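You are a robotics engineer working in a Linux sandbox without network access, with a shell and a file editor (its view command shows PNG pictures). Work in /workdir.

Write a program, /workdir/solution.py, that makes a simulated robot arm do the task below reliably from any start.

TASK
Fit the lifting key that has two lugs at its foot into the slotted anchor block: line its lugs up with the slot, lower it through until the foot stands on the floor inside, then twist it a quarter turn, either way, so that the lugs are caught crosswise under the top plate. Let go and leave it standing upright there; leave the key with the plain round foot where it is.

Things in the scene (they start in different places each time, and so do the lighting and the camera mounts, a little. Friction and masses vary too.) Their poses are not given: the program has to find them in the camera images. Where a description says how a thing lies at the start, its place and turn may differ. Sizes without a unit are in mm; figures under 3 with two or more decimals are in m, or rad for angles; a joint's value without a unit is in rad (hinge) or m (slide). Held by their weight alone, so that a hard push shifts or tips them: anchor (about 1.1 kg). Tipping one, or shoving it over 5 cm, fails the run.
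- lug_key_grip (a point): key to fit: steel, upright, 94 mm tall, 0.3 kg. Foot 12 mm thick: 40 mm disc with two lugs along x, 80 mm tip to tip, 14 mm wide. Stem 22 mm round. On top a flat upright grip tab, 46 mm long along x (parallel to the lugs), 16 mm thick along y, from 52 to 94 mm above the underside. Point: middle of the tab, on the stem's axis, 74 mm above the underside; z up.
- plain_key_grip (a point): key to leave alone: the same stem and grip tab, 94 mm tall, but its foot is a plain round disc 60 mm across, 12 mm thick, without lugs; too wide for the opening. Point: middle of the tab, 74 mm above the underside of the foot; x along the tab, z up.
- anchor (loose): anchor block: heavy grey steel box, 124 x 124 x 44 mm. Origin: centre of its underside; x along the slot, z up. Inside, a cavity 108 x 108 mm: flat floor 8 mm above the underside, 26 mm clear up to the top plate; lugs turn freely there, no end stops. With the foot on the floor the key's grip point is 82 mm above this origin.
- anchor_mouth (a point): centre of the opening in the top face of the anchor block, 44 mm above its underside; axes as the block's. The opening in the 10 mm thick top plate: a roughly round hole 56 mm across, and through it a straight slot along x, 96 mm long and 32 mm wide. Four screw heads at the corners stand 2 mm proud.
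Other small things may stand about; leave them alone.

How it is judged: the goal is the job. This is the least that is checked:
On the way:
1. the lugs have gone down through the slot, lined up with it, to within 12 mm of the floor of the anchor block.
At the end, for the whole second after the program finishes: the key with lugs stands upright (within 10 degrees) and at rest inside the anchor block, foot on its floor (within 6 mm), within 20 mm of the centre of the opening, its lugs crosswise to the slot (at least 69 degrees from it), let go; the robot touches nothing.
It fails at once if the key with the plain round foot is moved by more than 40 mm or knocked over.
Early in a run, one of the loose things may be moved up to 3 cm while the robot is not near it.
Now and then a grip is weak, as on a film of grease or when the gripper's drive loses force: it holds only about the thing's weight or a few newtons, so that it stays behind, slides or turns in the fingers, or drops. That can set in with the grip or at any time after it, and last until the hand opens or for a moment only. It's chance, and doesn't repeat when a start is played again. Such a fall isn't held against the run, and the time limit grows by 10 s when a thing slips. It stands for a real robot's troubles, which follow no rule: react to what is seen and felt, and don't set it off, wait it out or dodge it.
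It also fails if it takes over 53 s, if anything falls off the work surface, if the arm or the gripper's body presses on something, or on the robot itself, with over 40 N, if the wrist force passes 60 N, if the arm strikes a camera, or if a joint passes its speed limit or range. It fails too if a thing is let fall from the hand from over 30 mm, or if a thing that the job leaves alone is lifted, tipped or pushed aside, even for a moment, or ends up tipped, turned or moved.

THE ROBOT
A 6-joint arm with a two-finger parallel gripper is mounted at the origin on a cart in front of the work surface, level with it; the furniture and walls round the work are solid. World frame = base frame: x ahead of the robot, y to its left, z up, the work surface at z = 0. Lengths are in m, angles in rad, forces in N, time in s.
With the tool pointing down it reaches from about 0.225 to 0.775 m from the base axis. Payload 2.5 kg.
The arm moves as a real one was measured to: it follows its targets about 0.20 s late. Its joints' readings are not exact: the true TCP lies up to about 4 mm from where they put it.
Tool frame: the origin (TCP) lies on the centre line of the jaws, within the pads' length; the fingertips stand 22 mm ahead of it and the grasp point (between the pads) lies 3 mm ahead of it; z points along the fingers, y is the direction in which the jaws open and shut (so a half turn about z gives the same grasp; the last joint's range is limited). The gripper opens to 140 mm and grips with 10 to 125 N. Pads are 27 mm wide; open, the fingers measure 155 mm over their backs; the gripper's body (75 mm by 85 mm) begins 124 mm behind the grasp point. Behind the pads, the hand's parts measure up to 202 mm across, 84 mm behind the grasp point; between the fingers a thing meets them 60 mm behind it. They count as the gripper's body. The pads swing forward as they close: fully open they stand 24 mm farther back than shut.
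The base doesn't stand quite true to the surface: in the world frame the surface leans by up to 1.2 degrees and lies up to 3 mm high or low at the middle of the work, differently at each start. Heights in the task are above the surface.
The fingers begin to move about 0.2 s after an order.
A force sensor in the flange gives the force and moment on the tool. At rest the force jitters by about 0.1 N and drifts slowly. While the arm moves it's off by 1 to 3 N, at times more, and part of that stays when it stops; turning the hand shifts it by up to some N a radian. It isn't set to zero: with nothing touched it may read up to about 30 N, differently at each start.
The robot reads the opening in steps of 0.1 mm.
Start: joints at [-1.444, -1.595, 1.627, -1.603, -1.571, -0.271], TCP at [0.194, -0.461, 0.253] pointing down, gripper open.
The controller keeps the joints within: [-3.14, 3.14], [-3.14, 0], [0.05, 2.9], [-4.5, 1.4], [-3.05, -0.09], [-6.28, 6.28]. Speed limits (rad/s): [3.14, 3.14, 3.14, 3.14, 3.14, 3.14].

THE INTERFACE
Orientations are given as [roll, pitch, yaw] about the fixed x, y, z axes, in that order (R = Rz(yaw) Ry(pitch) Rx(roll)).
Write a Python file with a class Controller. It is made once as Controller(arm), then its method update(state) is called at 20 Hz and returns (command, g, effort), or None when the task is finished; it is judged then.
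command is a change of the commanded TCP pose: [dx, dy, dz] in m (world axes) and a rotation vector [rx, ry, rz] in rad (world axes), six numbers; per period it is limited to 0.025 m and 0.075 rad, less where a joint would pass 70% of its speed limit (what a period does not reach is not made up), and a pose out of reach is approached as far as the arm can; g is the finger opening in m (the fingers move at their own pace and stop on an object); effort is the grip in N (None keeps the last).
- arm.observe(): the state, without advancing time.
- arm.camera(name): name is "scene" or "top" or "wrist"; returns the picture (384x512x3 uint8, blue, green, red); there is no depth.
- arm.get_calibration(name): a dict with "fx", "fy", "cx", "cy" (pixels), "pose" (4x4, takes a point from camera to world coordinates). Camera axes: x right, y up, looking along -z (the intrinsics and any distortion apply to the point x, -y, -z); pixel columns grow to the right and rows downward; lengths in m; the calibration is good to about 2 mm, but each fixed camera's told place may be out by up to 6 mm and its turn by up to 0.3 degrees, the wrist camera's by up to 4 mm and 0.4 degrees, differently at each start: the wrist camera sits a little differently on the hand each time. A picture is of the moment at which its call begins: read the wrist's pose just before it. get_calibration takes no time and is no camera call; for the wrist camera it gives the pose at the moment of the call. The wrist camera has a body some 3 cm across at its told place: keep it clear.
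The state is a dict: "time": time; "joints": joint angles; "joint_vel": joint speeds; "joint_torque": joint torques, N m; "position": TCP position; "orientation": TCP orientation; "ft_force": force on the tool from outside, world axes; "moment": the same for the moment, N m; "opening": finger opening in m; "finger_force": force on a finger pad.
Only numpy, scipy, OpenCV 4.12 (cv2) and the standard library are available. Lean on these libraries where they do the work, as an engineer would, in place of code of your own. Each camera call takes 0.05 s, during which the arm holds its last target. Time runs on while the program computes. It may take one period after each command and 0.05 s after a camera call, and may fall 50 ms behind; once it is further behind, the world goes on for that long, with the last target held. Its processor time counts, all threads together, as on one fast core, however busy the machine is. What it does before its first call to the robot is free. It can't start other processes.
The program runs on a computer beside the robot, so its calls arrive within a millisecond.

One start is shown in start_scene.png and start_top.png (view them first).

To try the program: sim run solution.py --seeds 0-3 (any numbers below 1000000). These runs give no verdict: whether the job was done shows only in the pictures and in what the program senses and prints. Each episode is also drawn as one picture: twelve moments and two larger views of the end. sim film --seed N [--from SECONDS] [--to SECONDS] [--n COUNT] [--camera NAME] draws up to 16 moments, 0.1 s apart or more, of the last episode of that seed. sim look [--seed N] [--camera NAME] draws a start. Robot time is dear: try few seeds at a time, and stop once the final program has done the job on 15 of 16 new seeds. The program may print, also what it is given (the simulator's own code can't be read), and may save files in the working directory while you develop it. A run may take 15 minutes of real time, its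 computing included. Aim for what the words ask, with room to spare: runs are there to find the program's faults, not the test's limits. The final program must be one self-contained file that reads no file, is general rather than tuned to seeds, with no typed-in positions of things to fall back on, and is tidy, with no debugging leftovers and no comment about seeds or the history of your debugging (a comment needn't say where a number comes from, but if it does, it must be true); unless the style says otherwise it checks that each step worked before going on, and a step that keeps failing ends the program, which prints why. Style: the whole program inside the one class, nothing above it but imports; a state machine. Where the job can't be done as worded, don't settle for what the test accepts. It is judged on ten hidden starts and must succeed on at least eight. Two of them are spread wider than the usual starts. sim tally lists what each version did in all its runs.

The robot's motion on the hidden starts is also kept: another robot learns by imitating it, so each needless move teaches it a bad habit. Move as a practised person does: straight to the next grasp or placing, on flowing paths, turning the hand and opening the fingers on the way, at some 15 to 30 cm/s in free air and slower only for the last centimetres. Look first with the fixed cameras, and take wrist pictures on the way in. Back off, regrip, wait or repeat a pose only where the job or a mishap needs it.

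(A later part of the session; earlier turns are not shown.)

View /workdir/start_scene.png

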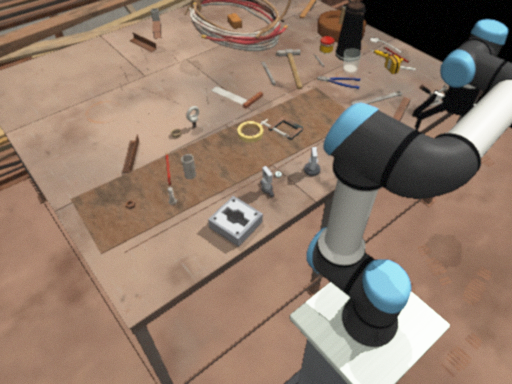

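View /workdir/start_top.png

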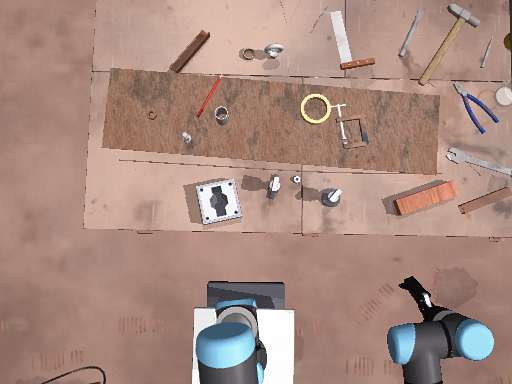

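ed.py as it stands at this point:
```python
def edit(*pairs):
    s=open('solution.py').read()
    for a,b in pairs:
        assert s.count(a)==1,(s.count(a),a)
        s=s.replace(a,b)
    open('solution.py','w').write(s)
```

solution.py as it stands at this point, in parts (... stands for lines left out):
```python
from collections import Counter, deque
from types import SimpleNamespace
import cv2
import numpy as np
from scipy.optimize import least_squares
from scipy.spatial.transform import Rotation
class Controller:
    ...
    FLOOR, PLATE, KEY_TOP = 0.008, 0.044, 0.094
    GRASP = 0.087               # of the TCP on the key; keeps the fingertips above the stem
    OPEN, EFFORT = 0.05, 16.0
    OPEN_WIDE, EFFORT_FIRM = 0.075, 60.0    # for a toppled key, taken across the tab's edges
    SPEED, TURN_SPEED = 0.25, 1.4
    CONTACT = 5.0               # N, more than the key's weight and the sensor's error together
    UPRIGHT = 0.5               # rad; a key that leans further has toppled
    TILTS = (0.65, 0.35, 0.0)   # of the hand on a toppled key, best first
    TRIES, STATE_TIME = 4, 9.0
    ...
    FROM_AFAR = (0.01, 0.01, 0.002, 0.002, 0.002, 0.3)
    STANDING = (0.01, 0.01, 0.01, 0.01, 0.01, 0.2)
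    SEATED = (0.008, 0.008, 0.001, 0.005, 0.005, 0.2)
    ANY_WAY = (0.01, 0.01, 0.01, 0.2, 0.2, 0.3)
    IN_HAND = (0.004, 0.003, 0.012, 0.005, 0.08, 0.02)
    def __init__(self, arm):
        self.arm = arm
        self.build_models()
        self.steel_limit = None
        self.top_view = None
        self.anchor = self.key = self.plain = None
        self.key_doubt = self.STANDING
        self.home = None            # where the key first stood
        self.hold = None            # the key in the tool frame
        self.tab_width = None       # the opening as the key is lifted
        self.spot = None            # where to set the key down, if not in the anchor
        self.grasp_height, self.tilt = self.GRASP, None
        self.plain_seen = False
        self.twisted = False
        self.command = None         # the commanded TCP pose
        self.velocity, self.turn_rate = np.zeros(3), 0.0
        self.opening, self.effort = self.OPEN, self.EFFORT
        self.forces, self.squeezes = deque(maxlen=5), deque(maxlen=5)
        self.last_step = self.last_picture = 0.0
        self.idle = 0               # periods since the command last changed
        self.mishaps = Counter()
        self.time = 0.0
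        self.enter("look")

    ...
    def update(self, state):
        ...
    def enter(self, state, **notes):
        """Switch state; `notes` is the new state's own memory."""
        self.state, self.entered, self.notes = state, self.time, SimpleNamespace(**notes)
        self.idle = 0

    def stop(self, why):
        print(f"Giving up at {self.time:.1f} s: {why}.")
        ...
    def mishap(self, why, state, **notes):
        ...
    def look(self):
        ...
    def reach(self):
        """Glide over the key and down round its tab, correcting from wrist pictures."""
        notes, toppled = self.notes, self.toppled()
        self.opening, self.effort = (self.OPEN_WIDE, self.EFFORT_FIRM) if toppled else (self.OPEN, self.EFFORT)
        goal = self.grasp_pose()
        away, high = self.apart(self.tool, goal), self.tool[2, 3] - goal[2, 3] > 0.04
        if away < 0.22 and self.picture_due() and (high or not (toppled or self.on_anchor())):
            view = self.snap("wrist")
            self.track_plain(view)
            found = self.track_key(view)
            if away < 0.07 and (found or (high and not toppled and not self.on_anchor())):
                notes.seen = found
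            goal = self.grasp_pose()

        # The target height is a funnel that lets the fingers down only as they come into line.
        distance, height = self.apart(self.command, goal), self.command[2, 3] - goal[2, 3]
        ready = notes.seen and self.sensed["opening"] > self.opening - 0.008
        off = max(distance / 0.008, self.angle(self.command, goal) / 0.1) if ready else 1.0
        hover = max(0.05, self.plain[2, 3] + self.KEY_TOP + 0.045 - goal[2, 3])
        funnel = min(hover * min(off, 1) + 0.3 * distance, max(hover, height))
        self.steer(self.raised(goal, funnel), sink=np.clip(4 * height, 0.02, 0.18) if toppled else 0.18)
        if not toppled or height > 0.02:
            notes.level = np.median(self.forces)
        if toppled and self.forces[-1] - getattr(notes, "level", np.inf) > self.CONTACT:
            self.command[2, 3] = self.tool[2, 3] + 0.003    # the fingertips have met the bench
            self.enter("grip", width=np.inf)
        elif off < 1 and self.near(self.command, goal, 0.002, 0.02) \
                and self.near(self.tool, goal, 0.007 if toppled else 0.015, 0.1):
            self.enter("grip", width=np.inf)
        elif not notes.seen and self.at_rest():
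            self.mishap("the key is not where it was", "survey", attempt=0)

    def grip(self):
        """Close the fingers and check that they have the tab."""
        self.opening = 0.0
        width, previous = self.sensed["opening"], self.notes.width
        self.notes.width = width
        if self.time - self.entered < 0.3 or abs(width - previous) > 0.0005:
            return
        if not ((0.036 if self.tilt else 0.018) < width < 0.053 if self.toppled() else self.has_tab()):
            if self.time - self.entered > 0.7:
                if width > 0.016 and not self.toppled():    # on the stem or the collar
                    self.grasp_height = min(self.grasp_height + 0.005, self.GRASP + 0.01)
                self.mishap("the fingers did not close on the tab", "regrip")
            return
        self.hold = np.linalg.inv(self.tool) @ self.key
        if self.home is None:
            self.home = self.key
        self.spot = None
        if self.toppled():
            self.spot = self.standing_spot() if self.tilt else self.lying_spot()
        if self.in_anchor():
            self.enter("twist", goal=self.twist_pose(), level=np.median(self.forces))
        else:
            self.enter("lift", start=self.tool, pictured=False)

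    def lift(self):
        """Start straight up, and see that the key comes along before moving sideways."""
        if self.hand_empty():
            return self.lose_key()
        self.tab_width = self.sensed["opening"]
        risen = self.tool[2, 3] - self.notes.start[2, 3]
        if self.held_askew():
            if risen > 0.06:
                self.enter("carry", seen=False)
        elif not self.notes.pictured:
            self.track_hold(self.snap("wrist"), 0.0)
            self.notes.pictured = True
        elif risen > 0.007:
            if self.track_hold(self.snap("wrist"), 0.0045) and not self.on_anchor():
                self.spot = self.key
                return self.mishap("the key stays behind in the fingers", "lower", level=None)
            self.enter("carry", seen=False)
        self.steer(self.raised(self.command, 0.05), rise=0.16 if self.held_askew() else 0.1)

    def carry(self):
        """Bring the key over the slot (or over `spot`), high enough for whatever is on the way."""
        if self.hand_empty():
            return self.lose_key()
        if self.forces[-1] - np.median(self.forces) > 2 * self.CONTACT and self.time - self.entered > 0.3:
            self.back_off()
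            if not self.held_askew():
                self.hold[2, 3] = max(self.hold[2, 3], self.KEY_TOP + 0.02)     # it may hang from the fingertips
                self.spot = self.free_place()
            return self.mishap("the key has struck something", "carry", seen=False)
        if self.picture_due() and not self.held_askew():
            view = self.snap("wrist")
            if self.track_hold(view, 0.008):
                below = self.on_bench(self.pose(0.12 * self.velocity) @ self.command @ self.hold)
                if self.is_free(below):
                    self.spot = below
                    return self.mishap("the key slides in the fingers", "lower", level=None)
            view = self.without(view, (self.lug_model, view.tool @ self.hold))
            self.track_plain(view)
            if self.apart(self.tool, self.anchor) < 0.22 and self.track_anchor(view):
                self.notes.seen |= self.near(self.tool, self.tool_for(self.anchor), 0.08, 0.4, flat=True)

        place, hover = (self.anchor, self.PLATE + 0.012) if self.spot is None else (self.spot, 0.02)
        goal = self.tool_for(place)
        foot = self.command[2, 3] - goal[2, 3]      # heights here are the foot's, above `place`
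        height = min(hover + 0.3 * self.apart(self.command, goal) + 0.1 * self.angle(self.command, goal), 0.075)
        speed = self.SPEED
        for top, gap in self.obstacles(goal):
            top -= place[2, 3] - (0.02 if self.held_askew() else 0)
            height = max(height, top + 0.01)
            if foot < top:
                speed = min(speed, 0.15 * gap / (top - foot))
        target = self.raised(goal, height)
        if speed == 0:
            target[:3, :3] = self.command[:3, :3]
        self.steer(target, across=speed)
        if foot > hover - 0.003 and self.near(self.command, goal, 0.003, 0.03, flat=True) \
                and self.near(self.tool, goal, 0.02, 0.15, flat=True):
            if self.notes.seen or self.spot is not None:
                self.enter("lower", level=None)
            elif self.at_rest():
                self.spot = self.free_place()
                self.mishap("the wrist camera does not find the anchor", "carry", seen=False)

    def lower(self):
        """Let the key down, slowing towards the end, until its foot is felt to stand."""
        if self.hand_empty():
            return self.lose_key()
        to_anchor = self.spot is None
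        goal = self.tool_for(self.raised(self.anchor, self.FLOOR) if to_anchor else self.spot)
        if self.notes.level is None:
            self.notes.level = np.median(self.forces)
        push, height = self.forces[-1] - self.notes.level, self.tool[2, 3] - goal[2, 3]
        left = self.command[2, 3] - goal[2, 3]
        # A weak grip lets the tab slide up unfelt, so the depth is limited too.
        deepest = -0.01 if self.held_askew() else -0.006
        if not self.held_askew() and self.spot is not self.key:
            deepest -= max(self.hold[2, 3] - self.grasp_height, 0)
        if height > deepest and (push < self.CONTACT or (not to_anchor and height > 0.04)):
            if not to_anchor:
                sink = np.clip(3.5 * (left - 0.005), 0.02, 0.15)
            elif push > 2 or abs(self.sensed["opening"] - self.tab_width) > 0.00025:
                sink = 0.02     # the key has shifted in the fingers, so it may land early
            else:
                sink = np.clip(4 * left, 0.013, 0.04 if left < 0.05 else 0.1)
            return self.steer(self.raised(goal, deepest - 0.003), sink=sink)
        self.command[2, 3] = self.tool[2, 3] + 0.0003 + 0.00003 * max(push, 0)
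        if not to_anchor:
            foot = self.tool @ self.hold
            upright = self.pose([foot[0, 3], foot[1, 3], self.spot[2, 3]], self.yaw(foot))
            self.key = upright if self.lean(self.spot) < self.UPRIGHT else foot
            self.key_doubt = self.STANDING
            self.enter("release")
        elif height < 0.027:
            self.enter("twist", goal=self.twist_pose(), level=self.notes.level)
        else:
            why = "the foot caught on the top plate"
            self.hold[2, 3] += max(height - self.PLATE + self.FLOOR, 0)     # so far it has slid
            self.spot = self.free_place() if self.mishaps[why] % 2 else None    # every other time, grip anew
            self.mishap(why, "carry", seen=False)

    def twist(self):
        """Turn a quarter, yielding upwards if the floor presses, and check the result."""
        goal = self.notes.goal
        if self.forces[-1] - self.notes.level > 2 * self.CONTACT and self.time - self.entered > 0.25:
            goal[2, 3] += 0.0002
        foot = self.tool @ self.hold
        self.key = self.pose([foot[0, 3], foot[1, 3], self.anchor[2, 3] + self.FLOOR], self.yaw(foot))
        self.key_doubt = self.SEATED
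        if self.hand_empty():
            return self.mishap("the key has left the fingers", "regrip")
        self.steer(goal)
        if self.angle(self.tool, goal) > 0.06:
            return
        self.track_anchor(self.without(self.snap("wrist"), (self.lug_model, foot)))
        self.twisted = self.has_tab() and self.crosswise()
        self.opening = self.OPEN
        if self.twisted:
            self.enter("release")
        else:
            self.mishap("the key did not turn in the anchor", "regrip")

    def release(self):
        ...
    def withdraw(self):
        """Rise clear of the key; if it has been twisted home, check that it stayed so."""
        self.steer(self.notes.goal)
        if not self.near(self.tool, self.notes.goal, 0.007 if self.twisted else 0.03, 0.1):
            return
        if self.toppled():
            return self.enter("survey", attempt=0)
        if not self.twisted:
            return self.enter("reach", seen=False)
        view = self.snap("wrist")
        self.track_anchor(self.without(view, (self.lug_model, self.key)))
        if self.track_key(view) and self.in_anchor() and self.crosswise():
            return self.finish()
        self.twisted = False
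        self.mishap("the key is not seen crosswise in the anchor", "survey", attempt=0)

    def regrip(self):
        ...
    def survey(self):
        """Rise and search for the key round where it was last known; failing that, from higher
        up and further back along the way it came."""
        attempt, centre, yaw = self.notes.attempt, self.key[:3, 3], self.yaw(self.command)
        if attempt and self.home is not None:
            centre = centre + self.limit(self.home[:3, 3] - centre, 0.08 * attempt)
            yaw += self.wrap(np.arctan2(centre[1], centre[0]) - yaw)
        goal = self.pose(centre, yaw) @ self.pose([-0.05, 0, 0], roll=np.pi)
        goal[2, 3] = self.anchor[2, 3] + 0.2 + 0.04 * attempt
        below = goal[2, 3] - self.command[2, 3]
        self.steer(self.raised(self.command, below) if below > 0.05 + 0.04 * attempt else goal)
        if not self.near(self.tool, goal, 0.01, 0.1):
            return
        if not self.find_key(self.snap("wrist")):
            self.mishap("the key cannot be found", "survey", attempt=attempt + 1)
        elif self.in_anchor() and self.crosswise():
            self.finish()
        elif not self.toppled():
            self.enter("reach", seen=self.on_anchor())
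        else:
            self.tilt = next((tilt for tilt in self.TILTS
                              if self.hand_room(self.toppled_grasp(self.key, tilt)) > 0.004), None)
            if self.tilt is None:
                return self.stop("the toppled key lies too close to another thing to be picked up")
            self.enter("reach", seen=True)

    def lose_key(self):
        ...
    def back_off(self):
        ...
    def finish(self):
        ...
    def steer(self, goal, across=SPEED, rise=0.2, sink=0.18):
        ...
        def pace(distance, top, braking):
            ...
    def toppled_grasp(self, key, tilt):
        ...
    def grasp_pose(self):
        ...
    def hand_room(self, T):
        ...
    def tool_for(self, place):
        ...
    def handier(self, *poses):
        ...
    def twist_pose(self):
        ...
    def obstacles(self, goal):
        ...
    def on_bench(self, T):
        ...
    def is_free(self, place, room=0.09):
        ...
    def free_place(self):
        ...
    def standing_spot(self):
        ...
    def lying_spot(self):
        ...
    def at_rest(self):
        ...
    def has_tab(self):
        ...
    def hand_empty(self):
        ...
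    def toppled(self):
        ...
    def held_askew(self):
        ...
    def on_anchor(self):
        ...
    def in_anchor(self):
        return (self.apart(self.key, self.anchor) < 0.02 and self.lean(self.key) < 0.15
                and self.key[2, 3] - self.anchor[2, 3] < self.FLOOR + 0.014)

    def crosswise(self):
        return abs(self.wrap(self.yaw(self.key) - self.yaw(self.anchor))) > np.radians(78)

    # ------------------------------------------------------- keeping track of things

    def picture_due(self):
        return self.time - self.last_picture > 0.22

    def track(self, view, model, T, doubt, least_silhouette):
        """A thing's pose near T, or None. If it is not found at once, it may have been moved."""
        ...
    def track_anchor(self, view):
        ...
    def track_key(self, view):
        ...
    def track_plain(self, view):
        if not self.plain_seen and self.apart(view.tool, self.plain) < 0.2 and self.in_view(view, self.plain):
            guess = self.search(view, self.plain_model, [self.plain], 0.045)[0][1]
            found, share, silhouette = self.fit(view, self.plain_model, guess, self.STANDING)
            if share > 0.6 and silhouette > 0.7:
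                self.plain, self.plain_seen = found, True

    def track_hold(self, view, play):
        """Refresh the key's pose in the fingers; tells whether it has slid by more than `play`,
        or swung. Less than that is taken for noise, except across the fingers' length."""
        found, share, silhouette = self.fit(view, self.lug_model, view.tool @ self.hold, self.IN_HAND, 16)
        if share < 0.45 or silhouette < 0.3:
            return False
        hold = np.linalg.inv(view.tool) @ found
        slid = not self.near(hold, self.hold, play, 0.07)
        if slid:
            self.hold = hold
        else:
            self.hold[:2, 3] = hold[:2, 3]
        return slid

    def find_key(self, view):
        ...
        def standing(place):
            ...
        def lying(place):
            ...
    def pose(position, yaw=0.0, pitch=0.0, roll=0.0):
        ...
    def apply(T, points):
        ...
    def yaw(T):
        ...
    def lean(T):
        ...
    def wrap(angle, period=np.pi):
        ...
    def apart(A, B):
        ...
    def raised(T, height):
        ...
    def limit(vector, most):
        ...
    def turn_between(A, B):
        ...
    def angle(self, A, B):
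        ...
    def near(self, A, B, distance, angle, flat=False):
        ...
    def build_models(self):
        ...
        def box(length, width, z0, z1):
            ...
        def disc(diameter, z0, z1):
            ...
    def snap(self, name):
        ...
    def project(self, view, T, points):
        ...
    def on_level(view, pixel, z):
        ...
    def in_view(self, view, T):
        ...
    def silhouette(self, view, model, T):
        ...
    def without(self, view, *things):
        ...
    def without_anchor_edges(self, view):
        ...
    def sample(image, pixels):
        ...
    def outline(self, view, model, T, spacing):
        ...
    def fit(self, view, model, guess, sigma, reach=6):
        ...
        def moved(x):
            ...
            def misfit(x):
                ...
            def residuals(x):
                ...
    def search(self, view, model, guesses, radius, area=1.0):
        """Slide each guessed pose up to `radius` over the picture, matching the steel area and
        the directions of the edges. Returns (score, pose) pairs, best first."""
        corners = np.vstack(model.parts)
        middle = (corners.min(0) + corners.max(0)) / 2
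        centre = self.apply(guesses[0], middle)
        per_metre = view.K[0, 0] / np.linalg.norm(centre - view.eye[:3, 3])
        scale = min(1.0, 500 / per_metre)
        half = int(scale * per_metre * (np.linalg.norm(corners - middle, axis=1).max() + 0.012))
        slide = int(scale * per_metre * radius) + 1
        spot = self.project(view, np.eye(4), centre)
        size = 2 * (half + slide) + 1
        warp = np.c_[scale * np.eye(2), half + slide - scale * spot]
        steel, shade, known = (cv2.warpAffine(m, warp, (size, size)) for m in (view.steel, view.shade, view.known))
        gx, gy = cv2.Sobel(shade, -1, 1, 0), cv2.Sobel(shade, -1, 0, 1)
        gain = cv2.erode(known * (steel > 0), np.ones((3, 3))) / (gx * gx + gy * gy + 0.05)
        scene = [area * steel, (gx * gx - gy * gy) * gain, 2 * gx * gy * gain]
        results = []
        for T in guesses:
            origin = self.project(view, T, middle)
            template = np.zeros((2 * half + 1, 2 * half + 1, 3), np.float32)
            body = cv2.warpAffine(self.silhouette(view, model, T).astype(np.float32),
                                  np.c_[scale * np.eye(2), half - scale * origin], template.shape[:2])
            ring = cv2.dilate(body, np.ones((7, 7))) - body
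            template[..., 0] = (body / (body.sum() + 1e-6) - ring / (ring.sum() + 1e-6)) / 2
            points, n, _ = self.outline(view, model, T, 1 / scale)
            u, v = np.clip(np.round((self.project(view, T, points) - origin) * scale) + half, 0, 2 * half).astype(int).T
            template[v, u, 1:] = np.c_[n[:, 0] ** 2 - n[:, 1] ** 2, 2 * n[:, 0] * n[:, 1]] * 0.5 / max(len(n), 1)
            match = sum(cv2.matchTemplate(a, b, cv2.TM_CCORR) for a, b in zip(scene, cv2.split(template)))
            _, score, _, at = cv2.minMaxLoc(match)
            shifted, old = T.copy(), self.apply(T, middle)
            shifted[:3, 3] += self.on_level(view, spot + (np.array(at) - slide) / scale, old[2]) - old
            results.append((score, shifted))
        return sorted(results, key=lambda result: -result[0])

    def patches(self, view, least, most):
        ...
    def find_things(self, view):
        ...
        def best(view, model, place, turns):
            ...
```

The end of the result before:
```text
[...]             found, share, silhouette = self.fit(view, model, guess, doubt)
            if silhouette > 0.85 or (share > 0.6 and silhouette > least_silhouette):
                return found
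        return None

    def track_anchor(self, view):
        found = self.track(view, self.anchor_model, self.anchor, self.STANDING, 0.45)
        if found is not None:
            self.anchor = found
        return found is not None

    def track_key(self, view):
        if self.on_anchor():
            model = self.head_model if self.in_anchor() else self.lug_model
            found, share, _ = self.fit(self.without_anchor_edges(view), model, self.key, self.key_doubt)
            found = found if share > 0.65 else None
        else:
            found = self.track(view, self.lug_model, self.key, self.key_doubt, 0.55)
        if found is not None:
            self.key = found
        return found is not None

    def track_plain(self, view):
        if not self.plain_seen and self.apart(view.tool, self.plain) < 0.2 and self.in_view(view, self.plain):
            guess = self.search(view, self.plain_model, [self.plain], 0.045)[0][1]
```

```bash
cd /workdir; python3 - <<'E'
from ed import edit
edit(
("self.GRASP, None\n","self.GRASP, self.TILTS[0]\n"),
("        self.forces, self.squeezes = deque(maxlen=5), deque(maxlen=5)\n","        self.forces, self.squeezes = deque(maxlen=5), deque(maxlen=5)\n        self.level = 0.0            # the vertical force with nothing touched\n"),
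("SimpleNamespace(**notes)\n        self.idle = 0\n","SimpleNamespace(**notes)\n        self.idle = 0\n        if self.forces:\n            self.level = np.median(self.forces)\n"),
("""        if not toppled or height > 0.02:
            notes.level = np.median(self.forces)
        if toppled and self.forces[-1] - getattr(notes, "level", np.inf) > self.CONTACT:
""","""        if height > 0.02:
            self.level = np.median(self.forces)
        if toppled and height < 0.02 and self.forces[-1] - self.level > self.CONTACT:
"""),
(", level=np.median(self.forces))",")"),(", level=self.notes.level)",")"),
('fingers", "lower", level=None)\n            self.enter','fingers", "lower")\n            self.enter'),
('fingers", "lower", level=None)','fingers", "lower")'),('"lower", level=None)','"lower")'),
("""        if self.notes.level is None:
            self.notes.level = np.median(self.forces)
""",""),
("self.forces[-1] - self.notes.level, self.tool","self.forces[-1] - self.level, self.tool"),
("self.forces[-1] - self.notes.level >","self.forces[-1] - self.level >"),
("        if self.angle(self.tool, goal) > 0.06:","        if not self.near(self.tool, goal, 0.005, 0.06):"),
("self.anchor) < 0.02 and self.lean","self.anchor) < 0.04 and self.lean"),
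("if self.track_key(view) and self.in_anchor() and self.crosswise():","if self.track_key(view) and self.locked():"),
("elif self.in_anchor() and self.crosswise():","elif self.locked():"),
("    # ------------------------------------------------------- keeping","""    def locked(self):
        return self.in_anchor() and self.crosswise() and self.apart(self.key, self.anchor) < 0.015

    # ------------------------------------------------------- keeping"""),
("if not self.plain_seen and self.apart(view.tool","if self.apart(view.tool"),
("""        if not ((0.036 if self.tilt else 0.018) < width < 0.053 if self.toppled() else self.has_tab()):
""","""        narrowest = 0.036 if self.tilt else 0.018   # for a toppled key: the tab's edges, or the stem
        if not (narrowest < width < 0.053 if self.toppled() else self.has_tab()):
"""),
("""        return anchor, self.fit(view, self.lug_model, lug[1], self.FROM_AFAR, 3)[0], \\
            self.fit(view, self.plain_model, plain[1], self.FROM_AFAR, 3)[0]""","""        return (anchor, self.fit(view, self.lug_model, lug[1], self.FROM_AFAR, 3)[0],
                self.fit(view, self.plain_model, plain[1], self.FROM_AFAR, 3)[0])"""),
("Less than that is taken for noise, except across the fingers' length.","Of a smaller change only the sideways part is taken over."),
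("the directions of the edges. Returns","the directions of the edges; `area` weighs the former. Returns"),
)
E
grep -n "level" solution.py | grep -v on_level; awk 'length>120{print FILENAME": "FNR}' solution.py; python3 -m pyflakes solution.py 2>/dev/null; sim run solution.py --seeds 100-107
```

```text
55:        self.level = 0.0            # the vertical force with nothing touched
92:            self.level = np.median(self.forces)
138:            self.level = np.median(self.forces)
139:        if toppled and height < 0.02 and self.forces[-1] - self.level > self.CONTACT:
242:        push, height = self.forces[-1] - self.level, self.tool[2, 3] - goal[2, 3]
274:        if self.forces[-1] - self.level > 2 * self.CONTACT and self.time - self.entered > 0.25:
solution.py: 472
seed 100: ran (11.62 s, 0.32 s of it while the program computed)
  peaks (forces smoothed over 0.04 s; joint_speed as a share of its limit): {'wrist_N': 13.57, 'joint_speed': 0.44}
  printed:
    Done at 10.3 s: the key stands 8 mm from the centre, its lugs 88 degrees from the slot.
seed 101: ran (12.26 s, 0.51 s of it while the program computed)
  peaks (forces smoothed over 0.04 s; joint_speed as a share of its limit): {'wrist_N': 10.15, 'joint_speed': 0.44}
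  printed:
    Done at 11.0 s: the key stands 4 mm from the centre, its lugs 89 degrees from the slot.
seed 102: ran (12.64 s, 0.34 s of it while the program computed)
  peaks (forces smoothed over 0.04 s; joint_speed as a share of its limit): {'wrist_N': 14.32, 'joint_speed': 0.44}
  printed:
    Done at 11.3 s: the key stands 0 mm from the centre, its lugs 87 degrees from the slot.
seed 103: ran (11.34 s, 0.19 s of it while the program computed)
  peaks (forces smoothed over 0.04 s; joint_speed as a share of its limit): {'wrist_N': 11.26, 'joint_speed': 0.44}
  printed:
    Done at 10.0 s: the key stands 5 mm from the centre, its lugs 88 degrees from the slot.
seed 104: ran (13.65 s, 0.3 s of it while the program computed)
  peaks (forces smoothed over 0.04 s; joint_speed as a share of its limit): {'wrist_N': 10.78, 'joint_speed': 0.45}
  printed:
    4.0 s: the key stays behind in the fingers.
    Done at 12.4 s: the key stands 3 mm from the centre, its lugs 90 degrees from the slot.
seed 105: ran (12.17 s, 0.38 s of it while the program computed)
  peaks (forces smoothed over 0.04 s; joint_speed as a share of its limit): {'wrist_N': 13.95, 'joint_speed': 0.44}
  printed:
    Done at 10.9 s: the key stands 1 mm from the centre, its lugs 89 degrees from the slot.
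seed 106: ran (11.17 s, 0.17 s of it while the program computed)
  peaks (forces smoothed over 0.04 s; joint_speed as a share of its limit): {'wrist_N': 11.62, 'joint_speed': 0.44}
  printed:
    Done at 9.9 s: the key stands 2 mm from the centre, its lugs 89 degrees from the slot.
seed 107: ran (11.78 s, 0.38 s of it while the program computed)
  peaks (forces smoothed over 0.04 s; joint_speed as a share of its limit): {'wrist_N': 14.75, 'joint_speed': 0.45}
  printed:
    Done at 10.5 s: the key stands 1 mm from the centre, its lugs 88 degrees from the slot.
seed 100 drawn, picture: /workdir/pics/film_39_100.png
seed 101 drawn, picture: /workdir/pics/film_39_101.png
seed 102 drawn, picture: /workdir/pics/film_39_102.png
seed 103 drawn, picture: /workdir/pics/film_39_103.png
seed 104 drawn, picture: /workdir/pics/film_39_104.png
seed 105 drawn, picture: /workdir/pics/film_39_105.png
seed 106 drawn, picture: /workdir/pics/film_39_106.png
seed 107 drawn, picture: /workdir/pics/film_39_107.png
8 run
```

```bash
cd /workdir; sim run solution.py --seeds 108-115 | grep -v drawn; python3 -c "
import cv2,glob,numpy as np
ims=[]
for s in range(100,116):
    im=cv2.imread(glob.glob(f'pics/film_*_{s}.png')[0])[675:]
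    im=cv2.resize(np.hstack([im[60:400,150:490],im[60:400,660:1100]]),None,fx=.62,fy=.62,interpolation=cv2.INTER_AREA);cv2.putText(im,str(s),(3,18),0,.6,(0,255,255),2);ims.append(im)
cv2.imwrite('d/m.png',np.vstack([np.hstack(ims[i:i+4]) for i in range(0,16,4)]))"; sim tally solution.py | tail -25
```

View /workdir/d/m.png

View /workdir/pics/film_39_100.png

```text
seed 108: ran (11.68 s, 0.33 s of it while the program computed)
  peaks (forces smoothed over 0.04 s; joint_speed as a share of its limit): {'wrist_N': 12.41, 'joint_speed': 0.44}
  printed:
    Done at 10.4 s: the key stands 5 mm from the centre, its lugs 87 degrees from the slot.
seed 109: ran (11.57 s, 0.27 s of it while the program computed)
  peaks (forces smoothed over 0.04 s; joint_speed as a share of its limit): {'wrist_N': 13.07, 'joint_speed': 0.44}
  printed:
    Done at 10.3 s: the key stands 2 mm from the centre, its lugs 88 degrees from the slot.
seed 110: ran (11.35 s, 0.45 s of it while the program computed)
  peaks (forces smoothed over 0.04 s; joint_speed as a share of its limit): {'wrist_N': 9.02, 'joint_speed': 0.44}
  printed:
    Done at 10.1 s: the key stands 2 mm from the centre, its lugs 89 degrees from the slot.
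seed 111: ran (12.5 s, 0.5 s of it while the program computed)
  peaks (forces smoothed over 0.04 s; joint_speed as a share of its limit): {'wrist_N': 12.32, 'joint_speed': 0.57}
  printed:
    Done at 11.2 s: the key stands 2 mm from the centre, its lugs 89 degrees from the slot.
seed 112: ran (11.62 s, 0.33 s of it while the program computed)
  peaks (forces smoothed over 0.04 s; joint_speed as a share of its limit): {'wrist_N': 9.25, 'joint_speed': 0.44}
  printed:
    Done at 10.3 s: the key stands 1 mm from the centre, its lugs 87 degrees from the slot.
seed 113: ran (10.74 s, 0.19 s of it while the program computed)
  peaks (forces smoothed over 0.04 s; joint_speed as a share of its limit): {'wrist_N': 13.89, 'joint_speed': 0.45}
  printed:
    Done at 9.4 s: the key stands 5 mm from the centre, its lugs 87 degrees from the slot.
seed 114: ran (11.12 s, 0.32 s of it while the program computed)
  peaks (forces smoothed over 0.04 s; joint_speed as a share of its limit): {'wrist_N': 10.09, 'joint_speed': 0.44}
  printed:
    Done at 9.8 s: the key stands 1 mm from the centre, its lugs 88 degrees from the slot.
seed 115: ran (12.5 s, 0.2 s of it while the program computed)
  peaks (forces smoothed over 0.04 s; joint_speed as a share of its limit): {'wrist_N': 8.95, 'joint_speed': 0.57}
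  printed:
    Done at 11.2 s: the key stands 4 mm from the centre, its lugs 89 degrees from the slot.
8 run
version 1, probe.py: 1 runs, on seeds 0; peak wrist force 0 N, highest fall 0 mm, largest shift of a thing to be left alone 0 mm
version 2, probe2.py: 1 runs, on seeds 0; peak wrist force 62 N, highest fall 0 mm, largest shift of a thing to be left alone 0 mm
version 3, probe2.py: 1 runs, on seeds 0; peak wrist force 8 N, highest fall 0 mm, largest shift of a thing to be left alone 0 mm
version 4, dev.py: 2 runs, on seeds 1-2; peak wrist force 20 N, highest fall 0 mm, largest shift of a thing to be left alone 0 mm
version 5, dev.py: 6 runs, on seeds 20-25; peak wrist force 29 N, highest fall 0 mm, largest shift of a thing to be left alone 0 mm
version 6, dev.py: 4 runs, on seeds 3-5; peak wrist force 32 N, highest fall 24 mm, largest shift of a thing to be left alone 0 mm
version 7, dev.py: 4 runs, on seeds 3-5; peak wrist force 15 N, highest fall 30 mm, largest shift of a thing to be left alone 0 mm
version 8, dev.py: 4 runs, on seeds 5-8; peak wrist force 45 N, highest fall 40 mm, largest shift of a thing to be left alone 0 mm
version 9, dev.py: 4 runs, on seeds 9-10,12-13; peak wrist force 48 N, highest fall 89 mm, largest shift of a thing to be left alone 0 mm
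version 10, dev.py: 4 runs, on seeds 12-15; peak wrist force 34 N, highest fall 73 mm, largest shift of a thing to be left alone 0 mm
version 11, solution.py as it stands: 16 runs, on seeds 100-115; peak wrist force 15 N, highest fall 0 mm, largest shift of a thing to be left alone 0 mm
```

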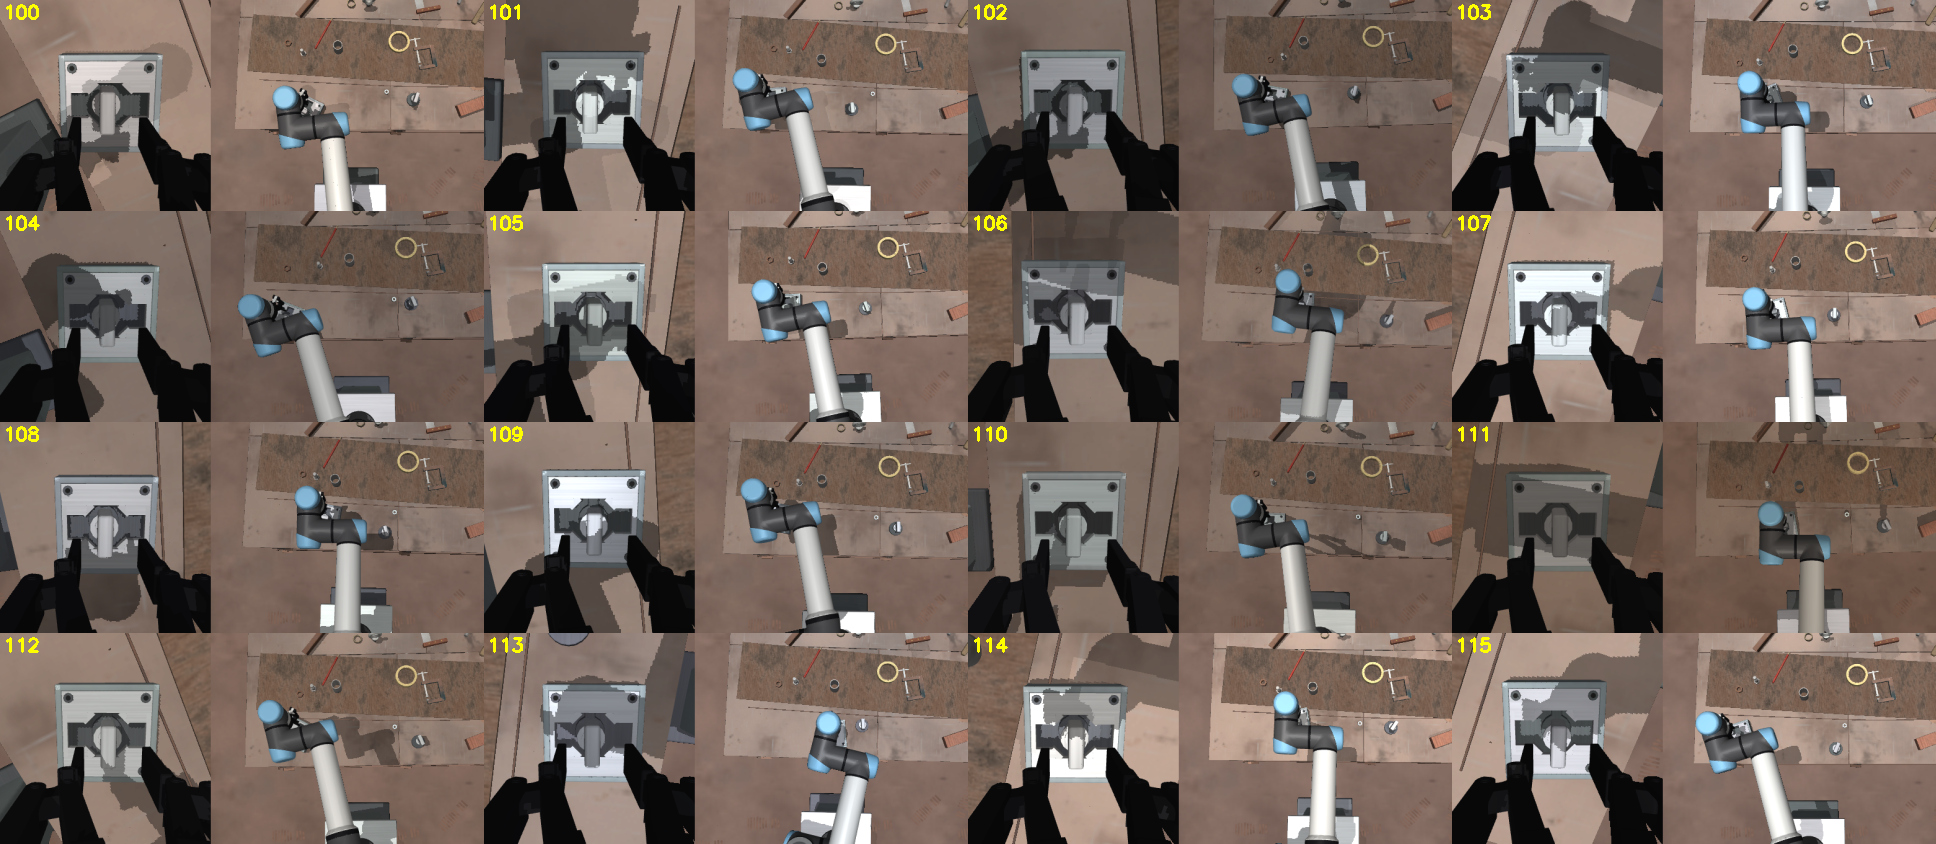

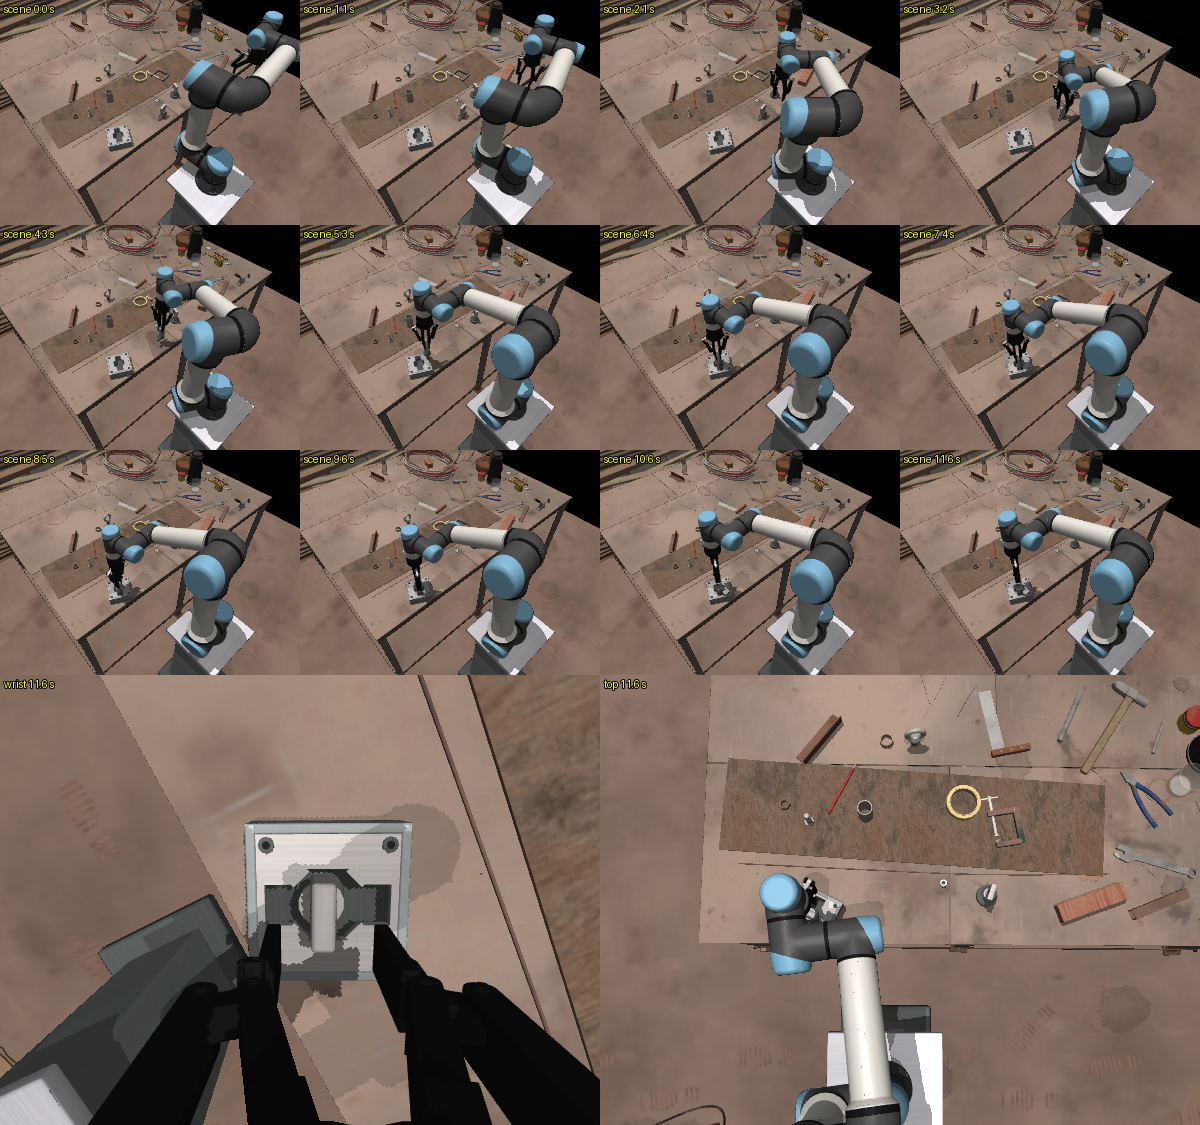

